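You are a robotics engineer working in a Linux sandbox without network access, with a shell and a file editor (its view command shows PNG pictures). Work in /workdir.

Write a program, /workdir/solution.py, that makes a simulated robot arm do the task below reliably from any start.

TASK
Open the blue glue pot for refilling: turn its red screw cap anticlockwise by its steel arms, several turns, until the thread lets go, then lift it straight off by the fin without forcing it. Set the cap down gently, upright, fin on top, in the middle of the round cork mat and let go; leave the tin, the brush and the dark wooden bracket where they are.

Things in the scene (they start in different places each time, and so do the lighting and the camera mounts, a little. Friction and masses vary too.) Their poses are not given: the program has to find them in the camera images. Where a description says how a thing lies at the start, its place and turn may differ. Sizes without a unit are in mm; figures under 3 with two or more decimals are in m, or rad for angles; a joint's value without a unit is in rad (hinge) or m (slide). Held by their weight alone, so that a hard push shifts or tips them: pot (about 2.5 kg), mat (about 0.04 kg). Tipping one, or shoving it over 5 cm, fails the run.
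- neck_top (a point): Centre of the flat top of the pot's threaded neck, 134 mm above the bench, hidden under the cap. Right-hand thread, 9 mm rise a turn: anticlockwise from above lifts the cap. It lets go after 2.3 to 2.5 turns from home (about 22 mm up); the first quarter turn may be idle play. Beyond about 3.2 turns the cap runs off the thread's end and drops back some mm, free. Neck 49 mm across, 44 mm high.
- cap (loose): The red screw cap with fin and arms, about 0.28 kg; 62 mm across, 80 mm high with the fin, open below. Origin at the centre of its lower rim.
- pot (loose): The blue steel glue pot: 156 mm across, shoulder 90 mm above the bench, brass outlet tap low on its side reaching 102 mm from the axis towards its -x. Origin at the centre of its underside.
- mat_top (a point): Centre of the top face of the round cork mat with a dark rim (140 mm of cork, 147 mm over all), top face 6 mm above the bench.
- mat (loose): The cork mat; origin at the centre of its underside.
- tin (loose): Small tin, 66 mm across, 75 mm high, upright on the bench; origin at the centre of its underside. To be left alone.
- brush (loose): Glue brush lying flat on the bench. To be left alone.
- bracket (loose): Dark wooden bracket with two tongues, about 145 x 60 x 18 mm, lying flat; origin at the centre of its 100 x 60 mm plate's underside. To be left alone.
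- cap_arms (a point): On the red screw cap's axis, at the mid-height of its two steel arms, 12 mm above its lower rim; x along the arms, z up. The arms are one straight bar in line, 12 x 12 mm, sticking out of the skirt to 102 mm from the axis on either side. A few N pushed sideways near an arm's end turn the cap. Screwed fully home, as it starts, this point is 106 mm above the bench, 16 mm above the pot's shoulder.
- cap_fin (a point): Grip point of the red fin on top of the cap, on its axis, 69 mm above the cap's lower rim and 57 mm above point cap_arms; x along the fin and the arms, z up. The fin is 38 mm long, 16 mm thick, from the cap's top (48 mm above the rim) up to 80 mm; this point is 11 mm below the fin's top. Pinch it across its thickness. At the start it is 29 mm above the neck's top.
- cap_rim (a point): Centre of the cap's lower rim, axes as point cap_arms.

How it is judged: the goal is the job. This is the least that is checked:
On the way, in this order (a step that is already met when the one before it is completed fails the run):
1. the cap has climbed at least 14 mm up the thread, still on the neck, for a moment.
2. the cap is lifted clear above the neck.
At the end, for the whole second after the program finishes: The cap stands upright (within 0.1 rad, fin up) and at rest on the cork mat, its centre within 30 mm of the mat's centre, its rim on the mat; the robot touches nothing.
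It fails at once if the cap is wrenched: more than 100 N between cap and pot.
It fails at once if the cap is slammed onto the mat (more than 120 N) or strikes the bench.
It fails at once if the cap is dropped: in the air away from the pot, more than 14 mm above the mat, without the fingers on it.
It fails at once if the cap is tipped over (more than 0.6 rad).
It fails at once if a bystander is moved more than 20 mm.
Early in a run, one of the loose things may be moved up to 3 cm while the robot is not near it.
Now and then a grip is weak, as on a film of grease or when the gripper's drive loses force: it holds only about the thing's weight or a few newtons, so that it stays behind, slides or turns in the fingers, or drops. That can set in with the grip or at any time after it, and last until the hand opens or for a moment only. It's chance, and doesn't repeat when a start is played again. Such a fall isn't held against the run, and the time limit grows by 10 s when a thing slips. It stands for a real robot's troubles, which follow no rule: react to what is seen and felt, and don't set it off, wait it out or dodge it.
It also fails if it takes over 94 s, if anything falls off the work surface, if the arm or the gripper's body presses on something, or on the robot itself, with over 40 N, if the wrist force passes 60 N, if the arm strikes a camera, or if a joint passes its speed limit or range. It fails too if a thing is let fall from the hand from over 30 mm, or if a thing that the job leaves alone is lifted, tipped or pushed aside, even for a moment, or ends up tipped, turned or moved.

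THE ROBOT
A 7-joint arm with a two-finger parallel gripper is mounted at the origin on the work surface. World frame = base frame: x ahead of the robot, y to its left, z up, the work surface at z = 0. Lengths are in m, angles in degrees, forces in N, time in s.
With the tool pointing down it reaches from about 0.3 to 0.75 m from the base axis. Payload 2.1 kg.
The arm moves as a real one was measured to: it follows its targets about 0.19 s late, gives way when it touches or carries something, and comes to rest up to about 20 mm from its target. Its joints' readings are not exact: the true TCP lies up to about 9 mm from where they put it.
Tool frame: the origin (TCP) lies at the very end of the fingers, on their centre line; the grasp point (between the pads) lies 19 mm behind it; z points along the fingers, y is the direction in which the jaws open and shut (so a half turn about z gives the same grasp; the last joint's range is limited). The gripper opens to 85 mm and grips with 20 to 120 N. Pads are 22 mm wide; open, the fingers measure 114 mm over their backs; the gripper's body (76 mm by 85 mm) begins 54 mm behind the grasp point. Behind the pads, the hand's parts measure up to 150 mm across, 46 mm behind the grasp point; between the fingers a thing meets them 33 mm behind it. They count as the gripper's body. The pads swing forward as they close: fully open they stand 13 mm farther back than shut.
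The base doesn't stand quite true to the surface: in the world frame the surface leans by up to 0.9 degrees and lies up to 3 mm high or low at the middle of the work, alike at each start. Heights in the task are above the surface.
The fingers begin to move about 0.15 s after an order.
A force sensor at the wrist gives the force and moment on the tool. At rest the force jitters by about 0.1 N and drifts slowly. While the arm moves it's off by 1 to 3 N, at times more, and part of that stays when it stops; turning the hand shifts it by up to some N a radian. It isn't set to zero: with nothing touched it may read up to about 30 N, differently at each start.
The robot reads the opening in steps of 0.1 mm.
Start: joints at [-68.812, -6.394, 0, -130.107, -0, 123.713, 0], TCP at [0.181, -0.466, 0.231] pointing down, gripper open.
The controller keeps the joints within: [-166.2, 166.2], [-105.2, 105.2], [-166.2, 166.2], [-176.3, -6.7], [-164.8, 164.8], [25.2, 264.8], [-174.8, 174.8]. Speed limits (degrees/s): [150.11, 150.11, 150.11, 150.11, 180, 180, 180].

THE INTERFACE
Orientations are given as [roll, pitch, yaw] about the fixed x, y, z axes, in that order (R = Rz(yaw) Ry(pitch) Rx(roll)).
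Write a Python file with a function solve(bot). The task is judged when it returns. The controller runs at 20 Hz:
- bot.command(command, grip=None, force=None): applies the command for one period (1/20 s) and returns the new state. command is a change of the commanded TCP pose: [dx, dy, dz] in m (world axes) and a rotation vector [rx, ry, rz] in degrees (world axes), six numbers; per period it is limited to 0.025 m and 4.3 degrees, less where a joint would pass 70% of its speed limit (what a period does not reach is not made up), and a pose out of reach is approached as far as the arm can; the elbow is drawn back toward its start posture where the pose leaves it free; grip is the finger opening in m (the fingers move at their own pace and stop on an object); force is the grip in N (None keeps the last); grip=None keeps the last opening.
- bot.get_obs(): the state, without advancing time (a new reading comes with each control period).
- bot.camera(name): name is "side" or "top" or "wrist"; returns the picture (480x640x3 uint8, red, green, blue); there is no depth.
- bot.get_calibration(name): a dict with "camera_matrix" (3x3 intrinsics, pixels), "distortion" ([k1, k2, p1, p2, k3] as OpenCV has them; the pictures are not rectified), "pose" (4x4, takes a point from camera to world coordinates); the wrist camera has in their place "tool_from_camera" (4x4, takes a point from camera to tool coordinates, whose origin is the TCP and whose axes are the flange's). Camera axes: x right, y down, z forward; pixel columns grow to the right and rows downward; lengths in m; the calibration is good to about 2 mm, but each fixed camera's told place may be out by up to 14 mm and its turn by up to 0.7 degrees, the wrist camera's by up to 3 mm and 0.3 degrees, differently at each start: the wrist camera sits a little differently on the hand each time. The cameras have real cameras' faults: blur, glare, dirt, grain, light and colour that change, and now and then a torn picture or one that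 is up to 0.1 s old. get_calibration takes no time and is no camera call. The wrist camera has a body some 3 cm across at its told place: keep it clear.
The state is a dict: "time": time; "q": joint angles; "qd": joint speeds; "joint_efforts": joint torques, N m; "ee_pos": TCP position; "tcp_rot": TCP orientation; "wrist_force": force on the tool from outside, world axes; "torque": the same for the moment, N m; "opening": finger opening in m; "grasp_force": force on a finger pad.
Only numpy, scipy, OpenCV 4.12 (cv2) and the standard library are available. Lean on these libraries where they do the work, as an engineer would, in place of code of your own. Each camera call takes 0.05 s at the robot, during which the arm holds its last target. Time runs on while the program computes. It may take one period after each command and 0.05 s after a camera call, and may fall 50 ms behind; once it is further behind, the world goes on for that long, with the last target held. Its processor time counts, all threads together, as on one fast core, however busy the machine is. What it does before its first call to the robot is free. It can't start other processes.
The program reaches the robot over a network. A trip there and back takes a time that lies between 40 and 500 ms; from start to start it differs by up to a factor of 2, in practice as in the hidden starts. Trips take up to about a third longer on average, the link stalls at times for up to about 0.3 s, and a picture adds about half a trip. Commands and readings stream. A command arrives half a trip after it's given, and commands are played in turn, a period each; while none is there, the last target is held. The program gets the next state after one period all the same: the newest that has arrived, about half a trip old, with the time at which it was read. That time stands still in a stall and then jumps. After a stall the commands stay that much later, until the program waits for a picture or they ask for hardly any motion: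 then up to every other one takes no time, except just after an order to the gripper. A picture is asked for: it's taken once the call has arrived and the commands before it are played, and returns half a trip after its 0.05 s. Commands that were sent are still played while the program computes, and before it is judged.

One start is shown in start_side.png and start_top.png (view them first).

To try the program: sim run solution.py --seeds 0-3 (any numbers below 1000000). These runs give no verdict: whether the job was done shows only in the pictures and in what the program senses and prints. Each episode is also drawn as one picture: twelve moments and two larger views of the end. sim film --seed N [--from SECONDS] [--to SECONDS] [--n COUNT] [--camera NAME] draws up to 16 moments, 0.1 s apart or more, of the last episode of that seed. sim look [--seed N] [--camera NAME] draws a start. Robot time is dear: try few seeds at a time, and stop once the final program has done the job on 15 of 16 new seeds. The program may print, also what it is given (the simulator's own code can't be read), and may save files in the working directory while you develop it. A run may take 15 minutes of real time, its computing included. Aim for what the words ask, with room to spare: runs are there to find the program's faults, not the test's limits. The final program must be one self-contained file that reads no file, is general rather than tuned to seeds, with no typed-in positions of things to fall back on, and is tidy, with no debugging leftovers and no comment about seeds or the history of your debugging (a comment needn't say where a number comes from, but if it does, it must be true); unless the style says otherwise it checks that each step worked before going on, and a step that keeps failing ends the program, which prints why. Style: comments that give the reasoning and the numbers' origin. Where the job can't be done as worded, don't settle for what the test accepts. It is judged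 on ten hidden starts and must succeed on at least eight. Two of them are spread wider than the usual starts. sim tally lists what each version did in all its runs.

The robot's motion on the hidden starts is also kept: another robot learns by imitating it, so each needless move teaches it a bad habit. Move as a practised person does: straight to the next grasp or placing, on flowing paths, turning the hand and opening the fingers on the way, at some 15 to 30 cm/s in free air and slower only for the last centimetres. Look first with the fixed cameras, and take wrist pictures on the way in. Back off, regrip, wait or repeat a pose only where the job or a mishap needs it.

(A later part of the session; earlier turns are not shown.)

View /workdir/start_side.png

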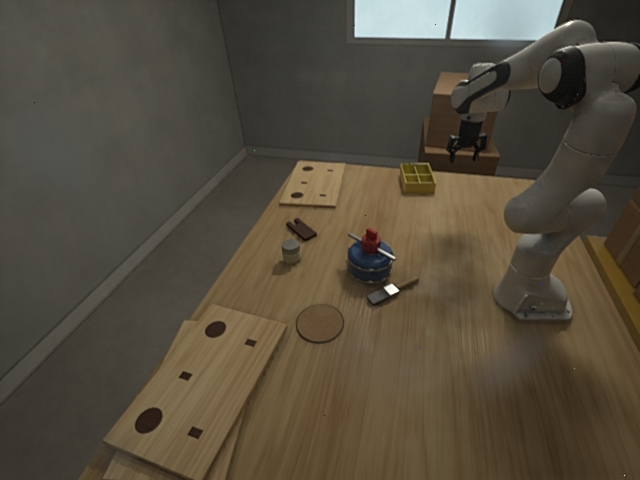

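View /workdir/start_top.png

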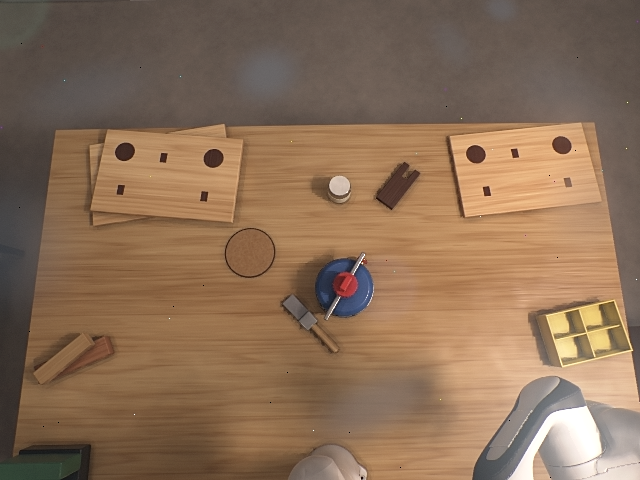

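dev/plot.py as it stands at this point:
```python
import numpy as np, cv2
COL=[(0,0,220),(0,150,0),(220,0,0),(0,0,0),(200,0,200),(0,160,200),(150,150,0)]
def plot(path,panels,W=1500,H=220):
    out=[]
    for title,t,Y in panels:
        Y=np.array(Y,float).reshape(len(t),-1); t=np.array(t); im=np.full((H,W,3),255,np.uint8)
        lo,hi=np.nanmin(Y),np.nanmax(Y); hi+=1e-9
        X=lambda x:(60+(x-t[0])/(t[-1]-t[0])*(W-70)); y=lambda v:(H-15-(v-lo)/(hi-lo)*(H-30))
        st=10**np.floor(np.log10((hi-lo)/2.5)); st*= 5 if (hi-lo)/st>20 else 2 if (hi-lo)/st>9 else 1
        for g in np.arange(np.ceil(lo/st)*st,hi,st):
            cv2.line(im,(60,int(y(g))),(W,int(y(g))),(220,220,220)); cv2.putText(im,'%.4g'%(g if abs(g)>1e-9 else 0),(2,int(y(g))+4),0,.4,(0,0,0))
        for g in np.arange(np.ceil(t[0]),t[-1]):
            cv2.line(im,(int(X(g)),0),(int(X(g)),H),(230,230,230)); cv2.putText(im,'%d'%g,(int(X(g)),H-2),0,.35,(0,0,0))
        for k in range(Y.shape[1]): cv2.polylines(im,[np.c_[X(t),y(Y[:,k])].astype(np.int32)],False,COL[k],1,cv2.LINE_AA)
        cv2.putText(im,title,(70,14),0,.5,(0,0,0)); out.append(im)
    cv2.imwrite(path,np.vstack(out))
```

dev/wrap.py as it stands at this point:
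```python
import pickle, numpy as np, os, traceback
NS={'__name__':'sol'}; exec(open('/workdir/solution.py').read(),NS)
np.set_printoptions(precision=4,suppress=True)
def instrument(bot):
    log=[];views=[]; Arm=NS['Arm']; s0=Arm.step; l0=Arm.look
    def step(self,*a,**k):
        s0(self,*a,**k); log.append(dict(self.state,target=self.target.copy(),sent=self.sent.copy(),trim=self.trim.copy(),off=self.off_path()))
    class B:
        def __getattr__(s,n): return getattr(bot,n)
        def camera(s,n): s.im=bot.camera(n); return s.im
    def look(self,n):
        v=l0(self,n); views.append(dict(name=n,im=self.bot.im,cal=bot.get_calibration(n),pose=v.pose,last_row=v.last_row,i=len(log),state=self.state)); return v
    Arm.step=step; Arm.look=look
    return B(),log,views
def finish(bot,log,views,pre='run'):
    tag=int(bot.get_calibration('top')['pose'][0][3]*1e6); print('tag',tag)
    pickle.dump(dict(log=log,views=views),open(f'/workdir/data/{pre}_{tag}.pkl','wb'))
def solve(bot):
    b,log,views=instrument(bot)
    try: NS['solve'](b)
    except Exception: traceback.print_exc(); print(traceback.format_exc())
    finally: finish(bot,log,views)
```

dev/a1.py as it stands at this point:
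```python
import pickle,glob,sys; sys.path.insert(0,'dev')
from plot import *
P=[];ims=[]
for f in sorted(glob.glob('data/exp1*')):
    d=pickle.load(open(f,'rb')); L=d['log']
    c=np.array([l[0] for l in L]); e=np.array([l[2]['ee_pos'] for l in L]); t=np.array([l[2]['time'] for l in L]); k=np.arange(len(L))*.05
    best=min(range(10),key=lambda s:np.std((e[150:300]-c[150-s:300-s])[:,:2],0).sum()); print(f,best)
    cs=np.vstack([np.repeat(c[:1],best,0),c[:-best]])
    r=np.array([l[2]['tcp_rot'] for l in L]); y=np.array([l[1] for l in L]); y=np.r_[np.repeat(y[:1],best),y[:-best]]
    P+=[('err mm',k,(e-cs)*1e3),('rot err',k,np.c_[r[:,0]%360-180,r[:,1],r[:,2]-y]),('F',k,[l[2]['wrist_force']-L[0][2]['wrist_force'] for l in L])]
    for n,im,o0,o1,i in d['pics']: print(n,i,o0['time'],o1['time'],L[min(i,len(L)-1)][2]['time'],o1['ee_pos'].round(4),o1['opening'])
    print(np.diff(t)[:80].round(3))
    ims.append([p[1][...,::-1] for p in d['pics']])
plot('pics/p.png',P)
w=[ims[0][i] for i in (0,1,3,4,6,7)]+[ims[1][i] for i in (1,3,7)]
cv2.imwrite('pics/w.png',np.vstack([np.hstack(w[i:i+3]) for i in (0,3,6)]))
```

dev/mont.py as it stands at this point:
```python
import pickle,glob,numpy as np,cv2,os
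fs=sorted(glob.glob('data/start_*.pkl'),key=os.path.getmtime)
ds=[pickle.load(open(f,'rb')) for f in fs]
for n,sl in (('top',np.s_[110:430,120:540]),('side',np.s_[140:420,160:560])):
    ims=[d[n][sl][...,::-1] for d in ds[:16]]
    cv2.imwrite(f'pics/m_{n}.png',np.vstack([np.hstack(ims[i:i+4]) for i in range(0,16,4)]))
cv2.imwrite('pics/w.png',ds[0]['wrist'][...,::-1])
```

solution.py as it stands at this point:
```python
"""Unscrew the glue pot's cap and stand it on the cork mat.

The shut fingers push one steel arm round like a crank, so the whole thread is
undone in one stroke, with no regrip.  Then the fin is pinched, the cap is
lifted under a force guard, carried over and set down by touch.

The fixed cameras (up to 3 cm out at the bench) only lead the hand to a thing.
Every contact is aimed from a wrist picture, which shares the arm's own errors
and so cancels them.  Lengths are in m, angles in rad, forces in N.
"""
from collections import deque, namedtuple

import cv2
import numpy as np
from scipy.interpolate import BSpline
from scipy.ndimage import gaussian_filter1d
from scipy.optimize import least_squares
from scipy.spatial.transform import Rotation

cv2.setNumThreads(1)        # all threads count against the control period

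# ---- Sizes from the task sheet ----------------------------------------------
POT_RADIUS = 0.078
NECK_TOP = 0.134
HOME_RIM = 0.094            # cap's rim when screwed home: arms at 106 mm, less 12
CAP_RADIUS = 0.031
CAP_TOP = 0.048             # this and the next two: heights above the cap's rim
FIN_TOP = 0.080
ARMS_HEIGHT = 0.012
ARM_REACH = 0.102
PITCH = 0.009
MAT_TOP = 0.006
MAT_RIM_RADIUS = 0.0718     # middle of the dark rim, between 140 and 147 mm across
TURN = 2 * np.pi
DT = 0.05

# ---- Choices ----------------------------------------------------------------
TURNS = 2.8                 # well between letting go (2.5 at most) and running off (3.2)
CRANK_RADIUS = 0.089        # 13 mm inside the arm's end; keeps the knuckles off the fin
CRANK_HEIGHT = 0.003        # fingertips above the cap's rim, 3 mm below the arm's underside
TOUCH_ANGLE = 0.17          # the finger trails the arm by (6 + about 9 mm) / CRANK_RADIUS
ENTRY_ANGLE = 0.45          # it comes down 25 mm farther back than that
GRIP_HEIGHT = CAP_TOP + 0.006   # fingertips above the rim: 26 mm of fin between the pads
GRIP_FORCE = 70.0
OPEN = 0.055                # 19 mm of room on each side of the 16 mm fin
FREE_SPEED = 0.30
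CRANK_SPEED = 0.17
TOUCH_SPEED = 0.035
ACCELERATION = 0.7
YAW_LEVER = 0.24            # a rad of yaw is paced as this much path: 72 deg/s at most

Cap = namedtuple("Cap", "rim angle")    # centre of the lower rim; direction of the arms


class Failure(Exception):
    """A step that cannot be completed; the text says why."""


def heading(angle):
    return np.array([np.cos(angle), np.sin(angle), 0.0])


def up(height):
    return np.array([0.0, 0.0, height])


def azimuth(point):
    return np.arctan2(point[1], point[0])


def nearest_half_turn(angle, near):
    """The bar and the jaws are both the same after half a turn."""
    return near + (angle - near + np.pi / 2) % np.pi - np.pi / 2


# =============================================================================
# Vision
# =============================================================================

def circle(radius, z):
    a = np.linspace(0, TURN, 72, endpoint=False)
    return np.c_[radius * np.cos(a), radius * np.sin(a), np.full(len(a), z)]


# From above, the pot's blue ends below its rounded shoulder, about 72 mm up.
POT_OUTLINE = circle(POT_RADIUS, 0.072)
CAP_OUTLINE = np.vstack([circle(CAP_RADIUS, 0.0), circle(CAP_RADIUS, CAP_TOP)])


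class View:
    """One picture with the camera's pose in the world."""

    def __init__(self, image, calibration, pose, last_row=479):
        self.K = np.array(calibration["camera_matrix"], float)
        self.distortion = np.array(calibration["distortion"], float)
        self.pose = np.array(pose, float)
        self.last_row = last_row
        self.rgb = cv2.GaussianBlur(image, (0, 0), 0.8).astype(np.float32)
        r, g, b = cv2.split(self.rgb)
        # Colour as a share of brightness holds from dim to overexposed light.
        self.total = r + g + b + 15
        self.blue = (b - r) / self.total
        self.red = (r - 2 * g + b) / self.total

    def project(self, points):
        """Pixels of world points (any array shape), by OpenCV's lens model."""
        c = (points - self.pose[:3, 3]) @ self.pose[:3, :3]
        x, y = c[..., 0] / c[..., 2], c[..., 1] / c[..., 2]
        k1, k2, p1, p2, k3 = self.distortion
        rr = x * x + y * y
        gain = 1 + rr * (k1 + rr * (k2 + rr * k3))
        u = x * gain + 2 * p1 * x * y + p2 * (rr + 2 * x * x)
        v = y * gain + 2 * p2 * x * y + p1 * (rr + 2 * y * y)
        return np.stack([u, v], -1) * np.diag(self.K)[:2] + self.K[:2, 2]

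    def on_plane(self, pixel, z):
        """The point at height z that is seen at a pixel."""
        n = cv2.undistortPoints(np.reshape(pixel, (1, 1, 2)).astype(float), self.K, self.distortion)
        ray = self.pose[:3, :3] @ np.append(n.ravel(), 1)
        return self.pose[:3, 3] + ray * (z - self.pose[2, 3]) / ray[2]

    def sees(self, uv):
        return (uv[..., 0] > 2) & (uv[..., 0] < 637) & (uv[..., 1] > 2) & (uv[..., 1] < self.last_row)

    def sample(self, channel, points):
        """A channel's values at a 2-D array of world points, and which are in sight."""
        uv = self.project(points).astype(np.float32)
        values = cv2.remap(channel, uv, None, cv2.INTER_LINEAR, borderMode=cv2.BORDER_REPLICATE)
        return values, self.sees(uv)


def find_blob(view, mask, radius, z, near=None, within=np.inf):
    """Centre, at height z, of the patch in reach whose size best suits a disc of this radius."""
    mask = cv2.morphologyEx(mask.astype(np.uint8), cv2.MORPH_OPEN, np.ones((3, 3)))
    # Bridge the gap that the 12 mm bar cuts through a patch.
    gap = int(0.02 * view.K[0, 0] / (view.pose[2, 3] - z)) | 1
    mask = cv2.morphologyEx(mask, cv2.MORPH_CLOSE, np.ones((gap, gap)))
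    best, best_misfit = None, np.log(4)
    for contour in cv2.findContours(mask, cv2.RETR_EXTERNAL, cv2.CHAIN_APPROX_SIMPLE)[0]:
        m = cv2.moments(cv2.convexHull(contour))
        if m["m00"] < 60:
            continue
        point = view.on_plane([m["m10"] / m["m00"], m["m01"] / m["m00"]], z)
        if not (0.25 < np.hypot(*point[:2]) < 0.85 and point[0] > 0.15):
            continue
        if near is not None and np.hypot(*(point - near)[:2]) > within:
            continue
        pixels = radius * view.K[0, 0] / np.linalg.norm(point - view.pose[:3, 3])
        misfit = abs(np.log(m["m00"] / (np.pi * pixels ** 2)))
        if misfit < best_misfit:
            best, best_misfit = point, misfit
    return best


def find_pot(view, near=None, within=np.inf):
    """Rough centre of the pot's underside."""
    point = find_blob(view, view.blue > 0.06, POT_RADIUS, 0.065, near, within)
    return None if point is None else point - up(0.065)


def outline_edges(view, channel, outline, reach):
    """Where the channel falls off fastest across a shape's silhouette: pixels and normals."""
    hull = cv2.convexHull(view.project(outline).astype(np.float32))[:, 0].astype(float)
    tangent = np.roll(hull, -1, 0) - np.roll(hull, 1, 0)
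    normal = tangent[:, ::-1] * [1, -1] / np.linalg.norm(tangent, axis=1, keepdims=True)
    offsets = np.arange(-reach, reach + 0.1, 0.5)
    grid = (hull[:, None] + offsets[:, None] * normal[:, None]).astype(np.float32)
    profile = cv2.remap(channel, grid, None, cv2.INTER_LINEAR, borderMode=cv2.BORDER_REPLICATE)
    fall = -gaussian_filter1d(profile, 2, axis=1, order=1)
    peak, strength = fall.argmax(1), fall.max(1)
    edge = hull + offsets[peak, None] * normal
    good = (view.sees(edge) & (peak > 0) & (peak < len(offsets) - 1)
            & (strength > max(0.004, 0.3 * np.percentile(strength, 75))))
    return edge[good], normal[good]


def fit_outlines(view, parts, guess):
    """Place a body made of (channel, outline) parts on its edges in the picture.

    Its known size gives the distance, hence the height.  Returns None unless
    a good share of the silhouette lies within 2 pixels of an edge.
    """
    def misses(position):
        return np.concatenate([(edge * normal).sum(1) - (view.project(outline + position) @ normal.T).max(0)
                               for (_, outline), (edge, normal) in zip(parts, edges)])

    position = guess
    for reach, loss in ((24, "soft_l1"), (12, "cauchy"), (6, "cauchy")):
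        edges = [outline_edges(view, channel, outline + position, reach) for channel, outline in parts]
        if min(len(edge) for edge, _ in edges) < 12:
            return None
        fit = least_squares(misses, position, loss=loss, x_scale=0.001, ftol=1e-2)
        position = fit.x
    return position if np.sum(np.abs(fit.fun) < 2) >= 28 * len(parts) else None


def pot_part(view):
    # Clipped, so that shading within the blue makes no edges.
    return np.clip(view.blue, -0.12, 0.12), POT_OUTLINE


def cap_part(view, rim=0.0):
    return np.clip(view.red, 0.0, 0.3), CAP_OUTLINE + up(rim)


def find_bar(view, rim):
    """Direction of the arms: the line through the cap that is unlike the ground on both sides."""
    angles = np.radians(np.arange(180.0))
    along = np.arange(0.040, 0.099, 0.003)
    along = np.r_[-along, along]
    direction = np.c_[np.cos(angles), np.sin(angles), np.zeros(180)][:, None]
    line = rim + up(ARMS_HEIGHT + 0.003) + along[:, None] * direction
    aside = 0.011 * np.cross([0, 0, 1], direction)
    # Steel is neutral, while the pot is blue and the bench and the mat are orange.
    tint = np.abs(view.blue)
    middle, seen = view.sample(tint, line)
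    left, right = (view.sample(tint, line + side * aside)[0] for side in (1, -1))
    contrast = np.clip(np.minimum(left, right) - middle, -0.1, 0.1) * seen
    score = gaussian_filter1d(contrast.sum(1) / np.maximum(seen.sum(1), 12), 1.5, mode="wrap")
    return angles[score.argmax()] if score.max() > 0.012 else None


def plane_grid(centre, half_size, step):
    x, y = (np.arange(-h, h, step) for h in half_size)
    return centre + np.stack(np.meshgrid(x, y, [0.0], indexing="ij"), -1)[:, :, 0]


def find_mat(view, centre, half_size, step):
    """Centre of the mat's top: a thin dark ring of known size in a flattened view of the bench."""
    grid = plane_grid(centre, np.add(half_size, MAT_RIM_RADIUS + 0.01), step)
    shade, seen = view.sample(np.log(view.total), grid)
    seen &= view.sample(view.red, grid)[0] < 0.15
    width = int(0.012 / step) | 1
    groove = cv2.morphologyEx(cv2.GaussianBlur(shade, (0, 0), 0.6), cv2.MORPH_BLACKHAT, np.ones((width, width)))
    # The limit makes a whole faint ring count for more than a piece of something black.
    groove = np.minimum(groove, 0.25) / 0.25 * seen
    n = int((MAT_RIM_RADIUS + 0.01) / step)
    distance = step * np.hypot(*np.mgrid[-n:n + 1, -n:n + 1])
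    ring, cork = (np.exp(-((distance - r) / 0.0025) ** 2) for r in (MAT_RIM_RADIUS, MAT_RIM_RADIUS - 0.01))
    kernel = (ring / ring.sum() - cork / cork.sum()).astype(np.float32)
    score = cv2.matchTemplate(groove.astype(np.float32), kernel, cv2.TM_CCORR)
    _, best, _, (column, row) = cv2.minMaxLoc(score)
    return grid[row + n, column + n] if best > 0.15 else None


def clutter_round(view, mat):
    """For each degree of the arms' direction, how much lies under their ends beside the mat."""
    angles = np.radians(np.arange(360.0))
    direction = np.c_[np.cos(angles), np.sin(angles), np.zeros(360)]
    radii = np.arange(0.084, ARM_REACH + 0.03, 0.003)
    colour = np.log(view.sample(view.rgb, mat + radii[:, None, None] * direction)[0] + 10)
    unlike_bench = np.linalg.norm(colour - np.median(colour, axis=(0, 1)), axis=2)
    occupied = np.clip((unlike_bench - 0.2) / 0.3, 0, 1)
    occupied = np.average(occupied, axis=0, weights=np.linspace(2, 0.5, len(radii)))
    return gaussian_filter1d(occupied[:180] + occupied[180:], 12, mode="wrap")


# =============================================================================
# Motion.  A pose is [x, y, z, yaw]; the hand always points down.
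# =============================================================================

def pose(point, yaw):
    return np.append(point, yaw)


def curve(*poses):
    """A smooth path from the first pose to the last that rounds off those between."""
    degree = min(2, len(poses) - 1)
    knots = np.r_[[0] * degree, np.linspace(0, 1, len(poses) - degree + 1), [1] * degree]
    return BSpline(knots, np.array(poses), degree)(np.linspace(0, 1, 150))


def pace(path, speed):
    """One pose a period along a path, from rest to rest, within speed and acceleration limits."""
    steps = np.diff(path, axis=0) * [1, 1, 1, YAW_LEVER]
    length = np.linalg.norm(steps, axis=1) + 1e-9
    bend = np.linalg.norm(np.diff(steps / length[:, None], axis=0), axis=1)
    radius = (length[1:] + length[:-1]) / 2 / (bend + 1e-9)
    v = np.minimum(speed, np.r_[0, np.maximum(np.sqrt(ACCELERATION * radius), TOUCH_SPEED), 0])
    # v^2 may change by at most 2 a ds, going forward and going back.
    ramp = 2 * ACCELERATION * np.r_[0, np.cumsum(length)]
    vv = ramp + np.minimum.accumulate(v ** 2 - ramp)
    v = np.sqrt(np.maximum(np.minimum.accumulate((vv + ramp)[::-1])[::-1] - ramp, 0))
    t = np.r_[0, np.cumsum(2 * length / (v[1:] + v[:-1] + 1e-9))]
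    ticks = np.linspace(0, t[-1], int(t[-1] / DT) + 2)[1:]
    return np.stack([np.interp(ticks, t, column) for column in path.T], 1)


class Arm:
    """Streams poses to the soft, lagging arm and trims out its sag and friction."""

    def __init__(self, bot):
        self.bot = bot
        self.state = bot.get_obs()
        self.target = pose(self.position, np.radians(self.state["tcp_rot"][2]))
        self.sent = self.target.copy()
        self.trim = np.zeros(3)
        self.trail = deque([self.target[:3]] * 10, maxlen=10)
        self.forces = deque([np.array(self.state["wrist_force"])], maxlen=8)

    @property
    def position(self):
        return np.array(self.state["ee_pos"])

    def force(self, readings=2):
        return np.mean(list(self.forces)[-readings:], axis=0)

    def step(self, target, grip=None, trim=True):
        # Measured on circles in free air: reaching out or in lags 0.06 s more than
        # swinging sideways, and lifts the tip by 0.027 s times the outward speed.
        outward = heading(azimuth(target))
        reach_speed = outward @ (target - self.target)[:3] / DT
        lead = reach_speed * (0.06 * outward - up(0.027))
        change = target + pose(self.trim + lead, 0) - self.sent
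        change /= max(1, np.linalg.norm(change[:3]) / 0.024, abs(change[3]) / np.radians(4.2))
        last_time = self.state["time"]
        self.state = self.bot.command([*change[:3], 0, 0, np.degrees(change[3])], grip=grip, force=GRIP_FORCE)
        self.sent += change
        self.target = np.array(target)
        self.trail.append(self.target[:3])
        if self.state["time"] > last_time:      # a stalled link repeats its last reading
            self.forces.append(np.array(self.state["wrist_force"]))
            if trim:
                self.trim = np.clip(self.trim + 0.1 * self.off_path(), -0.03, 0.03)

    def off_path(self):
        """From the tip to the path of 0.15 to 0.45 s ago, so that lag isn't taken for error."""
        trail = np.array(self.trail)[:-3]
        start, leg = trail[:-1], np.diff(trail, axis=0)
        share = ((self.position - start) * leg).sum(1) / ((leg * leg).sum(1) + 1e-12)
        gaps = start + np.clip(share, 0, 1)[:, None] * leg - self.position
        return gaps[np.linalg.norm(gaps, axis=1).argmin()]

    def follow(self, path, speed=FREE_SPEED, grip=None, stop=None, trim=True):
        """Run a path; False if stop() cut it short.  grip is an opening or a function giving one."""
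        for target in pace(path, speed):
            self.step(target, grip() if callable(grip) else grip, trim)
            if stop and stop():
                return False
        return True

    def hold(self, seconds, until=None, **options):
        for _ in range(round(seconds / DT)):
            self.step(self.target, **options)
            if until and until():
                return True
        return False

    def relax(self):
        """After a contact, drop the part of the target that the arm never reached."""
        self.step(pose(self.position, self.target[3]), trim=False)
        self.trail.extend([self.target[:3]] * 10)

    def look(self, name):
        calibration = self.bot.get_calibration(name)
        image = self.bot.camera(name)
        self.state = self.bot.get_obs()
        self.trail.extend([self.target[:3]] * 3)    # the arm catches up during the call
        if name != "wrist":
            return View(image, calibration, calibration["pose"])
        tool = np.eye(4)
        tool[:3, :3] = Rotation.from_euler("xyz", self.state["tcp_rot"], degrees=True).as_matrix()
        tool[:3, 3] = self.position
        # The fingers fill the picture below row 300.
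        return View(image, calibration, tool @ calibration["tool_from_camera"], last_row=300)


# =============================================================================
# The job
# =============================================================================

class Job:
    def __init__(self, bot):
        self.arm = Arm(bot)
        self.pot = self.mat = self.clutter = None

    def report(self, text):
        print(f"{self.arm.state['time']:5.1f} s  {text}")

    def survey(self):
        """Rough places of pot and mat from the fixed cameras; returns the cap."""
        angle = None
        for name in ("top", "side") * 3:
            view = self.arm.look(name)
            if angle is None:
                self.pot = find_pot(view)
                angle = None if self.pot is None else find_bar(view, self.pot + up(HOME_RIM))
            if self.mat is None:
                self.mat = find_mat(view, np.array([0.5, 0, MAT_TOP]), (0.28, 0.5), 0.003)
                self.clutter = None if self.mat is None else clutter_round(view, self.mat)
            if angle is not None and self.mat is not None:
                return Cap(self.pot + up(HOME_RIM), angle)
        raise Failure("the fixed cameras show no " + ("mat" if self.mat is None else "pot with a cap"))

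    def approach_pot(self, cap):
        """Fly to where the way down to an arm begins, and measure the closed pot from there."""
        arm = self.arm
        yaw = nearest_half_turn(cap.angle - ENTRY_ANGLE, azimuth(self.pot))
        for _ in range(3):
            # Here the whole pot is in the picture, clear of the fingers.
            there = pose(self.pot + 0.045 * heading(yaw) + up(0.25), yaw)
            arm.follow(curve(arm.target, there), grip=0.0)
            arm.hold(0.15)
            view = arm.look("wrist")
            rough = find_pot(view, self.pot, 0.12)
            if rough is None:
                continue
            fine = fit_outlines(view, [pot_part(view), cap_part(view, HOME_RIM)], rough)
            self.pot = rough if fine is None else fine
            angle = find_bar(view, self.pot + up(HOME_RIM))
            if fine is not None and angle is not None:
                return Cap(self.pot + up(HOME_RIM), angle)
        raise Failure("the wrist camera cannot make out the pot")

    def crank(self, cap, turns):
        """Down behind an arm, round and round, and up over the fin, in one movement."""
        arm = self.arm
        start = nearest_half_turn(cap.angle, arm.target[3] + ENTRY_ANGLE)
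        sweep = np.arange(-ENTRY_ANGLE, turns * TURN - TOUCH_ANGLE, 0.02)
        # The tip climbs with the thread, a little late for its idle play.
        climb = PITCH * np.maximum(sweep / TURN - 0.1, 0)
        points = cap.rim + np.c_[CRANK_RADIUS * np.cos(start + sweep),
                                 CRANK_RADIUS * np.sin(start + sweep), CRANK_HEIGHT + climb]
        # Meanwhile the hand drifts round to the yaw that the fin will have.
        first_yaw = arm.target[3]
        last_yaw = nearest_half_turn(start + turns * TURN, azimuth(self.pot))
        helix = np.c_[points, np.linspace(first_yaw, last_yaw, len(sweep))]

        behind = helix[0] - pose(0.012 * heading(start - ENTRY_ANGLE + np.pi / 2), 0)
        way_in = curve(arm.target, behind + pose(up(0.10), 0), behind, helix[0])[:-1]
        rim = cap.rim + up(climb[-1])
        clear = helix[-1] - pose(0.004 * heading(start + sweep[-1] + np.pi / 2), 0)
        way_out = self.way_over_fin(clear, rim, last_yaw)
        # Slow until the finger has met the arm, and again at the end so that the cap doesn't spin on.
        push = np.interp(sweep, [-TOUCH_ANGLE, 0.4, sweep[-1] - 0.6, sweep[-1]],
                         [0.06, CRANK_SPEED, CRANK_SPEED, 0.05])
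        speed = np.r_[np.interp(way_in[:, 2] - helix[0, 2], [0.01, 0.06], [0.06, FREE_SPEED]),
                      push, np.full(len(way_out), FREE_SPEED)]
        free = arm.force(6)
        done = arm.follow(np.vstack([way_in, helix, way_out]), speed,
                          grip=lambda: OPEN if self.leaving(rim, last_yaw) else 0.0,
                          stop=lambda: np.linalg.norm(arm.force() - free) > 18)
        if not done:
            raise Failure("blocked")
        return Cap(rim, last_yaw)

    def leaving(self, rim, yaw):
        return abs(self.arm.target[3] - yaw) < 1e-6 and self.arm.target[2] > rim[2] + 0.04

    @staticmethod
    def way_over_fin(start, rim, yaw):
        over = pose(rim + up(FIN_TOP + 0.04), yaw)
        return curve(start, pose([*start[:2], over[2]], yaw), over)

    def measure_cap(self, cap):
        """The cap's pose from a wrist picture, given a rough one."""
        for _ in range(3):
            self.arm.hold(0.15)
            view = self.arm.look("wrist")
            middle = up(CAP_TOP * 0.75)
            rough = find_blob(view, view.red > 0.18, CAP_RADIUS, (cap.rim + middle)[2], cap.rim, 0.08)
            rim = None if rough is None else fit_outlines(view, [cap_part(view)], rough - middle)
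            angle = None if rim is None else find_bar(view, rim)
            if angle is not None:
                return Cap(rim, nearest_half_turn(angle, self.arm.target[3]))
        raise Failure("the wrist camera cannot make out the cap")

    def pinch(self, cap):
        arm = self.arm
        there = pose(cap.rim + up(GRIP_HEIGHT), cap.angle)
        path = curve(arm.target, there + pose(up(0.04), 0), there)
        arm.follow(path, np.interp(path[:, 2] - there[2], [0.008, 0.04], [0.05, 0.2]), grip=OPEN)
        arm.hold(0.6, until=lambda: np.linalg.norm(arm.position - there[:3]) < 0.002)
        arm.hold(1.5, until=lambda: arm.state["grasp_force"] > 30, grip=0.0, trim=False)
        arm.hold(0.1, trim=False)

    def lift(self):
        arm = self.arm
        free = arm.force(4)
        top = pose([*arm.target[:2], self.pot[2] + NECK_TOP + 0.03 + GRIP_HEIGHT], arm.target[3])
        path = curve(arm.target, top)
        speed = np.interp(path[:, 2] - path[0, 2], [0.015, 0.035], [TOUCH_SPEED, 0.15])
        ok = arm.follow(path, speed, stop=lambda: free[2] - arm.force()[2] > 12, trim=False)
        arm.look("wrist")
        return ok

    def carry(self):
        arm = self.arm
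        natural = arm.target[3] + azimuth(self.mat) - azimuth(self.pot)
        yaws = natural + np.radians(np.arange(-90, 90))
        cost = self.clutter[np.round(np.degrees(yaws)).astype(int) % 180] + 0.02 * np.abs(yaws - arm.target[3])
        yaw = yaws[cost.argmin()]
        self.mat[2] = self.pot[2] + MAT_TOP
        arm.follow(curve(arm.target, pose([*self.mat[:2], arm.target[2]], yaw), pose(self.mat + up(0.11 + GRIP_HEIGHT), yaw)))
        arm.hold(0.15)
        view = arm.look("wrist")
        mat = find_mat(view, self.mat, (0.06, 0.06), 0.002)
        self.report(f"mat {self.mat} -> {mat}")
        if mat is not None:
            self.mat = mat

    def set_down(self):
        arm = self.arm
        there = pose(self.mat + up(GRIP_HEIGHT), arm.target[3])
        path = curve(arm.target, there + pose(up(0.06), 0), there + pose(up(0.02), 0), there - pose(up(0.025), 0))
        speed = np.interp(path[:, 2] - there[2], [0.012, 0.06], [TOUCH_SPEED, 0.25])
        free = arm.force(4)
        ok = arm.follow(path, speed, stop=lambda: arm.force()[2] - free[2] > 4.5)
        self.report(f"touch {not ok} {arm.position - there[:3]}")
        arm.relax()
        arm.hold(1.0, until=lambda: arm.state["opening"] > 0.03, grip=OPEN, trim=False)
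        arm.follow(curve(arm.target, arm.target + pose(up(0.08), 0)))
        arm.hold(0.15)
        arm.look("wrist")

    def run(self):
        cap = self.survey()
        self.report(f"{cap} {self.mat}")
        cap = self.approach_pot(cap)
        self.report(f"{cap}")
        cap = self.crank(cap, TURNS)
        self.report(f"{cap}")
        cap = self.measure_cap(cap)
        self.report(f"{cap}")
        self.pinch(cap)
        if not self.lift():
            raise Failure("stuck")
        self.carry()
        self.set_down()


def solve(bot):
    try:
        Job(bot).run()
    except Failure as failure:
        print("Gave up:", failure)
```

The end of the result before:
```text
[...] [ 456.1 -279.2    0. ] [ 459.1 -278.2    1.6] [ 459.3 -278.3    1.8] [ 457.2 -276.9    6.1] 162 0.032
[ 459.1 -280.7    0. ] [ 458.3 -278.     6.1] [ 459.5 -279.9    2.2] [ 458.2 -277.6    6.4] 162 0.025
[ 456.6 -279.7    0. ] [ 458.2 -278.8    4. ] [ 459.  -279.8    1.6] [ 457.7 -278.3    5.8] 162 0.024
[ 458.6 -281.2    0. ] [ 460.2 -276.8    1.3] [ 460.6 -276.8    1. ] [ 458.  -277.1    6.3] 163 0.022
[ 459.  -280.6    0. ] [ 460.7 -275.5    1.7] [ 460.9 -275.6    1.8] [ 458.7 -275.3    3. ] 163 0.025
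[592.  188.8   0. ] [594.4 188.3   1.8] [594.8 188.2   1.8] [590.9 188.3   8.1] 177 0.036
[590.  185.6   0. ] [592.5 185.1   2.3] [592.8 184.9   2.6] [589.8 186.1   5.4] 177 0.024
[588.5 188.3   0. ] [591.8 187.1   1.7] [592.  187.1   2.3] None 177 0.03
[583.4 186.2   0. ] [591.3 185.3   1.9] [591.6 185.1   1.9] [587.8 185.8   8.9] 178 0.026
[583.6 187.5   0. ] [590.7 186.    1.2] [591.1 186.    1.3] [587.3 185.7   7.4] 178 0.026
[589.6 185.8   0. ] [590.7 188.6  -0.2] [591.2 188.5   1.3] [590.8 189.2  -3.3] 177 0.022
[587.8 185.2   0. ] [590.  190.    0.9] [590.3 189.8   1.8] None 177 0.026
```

```bash
cd /workdir; python3 - <<'E'
s=open('solution.py').read()
s=s.replace("[pot_part(view), cap_part(view, HOME_RIM)], rough)","[pot_part(view)], rough)")
s=s.replace("return np.clip(view.red, 0.0, 0.3), CAP","return (view.rgb[..., 0] - view.rgb[..., 1]) / 255, CAP").replace("max(0.004, 0.3","max(0.002, 0.3")
open('solution.py','w').write(s)
E
cat > dev/show.py <<'E'
import pickle,sys,glob; sys.path.insert(0,'dev')
from plot import *
P=[];ims=[]
for tag in sys.argv[1:]:
    d=pickle.load(open(glob.glob(f'data/*run_{tag}*')[0],'rb')); L=d['log']; g=lambda k:np.array([l[k] for l in L]); t=g('time')
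    P+=[(tag+' off',t,np.clip(-g('off')*1e3,-15,15)),('F',t,g('wrist_force')-g('wrist_force')[0]),('z,target z,open,gripF',t,np.c_[g('ee_pos')[:,2]*1e3,g('target')[:,2]*1e3,g('opening')*1e3,g('grasp_force')])]
    ims+=[v['im'][...,::-1] for v in d['views'] if v['name']=='wrist']
plot('pics/p.png',P,W=1700,H=220)
ims=[cv2.resize(i,(400,300),interpolation=cv2.INTER_AREA) for i in ims]
while len(ims)%5: ims.append(0*ims[0])
cv2.imwrite('pics/w.png',np.vstack([np.hstack(ims[i:i+5]) for i in range(0,len(ims),5)]))
E
sim run dev/wrap.py --seeds 0-1; python3 dev/show.py 346063 318454
```

View /workdir/pics/p.png

View /workdir/pics/w.png

```text
seed 0: ran (27.36 s, 0.11 s of it while the program computed)
  peaks (forces smoothed over 0.04 s; joint_speed as a share of its limit): {'wrist_N': 39.92, 'joint_speed': 0.77}
  printed:
      0.1 s  Cap(rim=array([0.5899, 0.2011, 0.094 ]), angle=np.float64(3.1066860685499065)) [ 0.5342 -0.2338  0.006 ]
      3.7 s  Cap(rim=array([0.5939, 0.1836, 0.0965]), angle=np.float64(3.0892327760299634))
     16.7 s  Cap(rim=array([0.5939, 0.1836, 0.1205]), angle=np.float64(1.8325957145940457))
     17.1 s  Cap(rim=array([0.5892, 0.1894, 0.1012]), angle=np.float64(1.2915436464758039))
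     23.0 s  mat [ 0.5342 -0.2338  0.0085] -> [ 0.5304 -0.2616  0.0085]
     24.1 s  touch True [ 0.0007 -0.0021  0.0181]
    tag 346063
seed 1: ran (25.68 s, 0.07 s of it while the program computed)
  peaks (forces smoothed over 0.04 s; joint_speed as a share of its limit): {'wrist_N': 15.66, 'joint_speed': 0.26}
  printed:
      0.1 s  Cap(rim=array([ 0.4493, -0.2471,  0.094 ]), angle=np.float64(2.827433388230814)) [0.5252 0.1322 0.006 ]
      2.2 s  Cap(rim=array([ 0.4585, -0.28  ,  0.095 ]), angle=np.float64(2.827433388230814))
     14.7 s  Cap(rim=array([ 0.4585, -0.28  ,  0.1191]), angle=np.float64(-1.5707963267948961))
     15.0 s  Cap(rim=array([ 0.4539, -0.2749,  0.119 ]), angle=np.float64(-2.1991148575128547))
     20.8 s  mat [0.5252 0.1322 0.007 ] -> [0.5614 0.0944 0.007 ]
     22.9 s  touch False [ 0.0002 -0.0008 -0.0177]
    tag 318454
seed 0 drawn, picture: /workdir/pics/film_20_0.png
seed 1 drawn, picture: /workdir/pics/film_20_1.png
2 run
```

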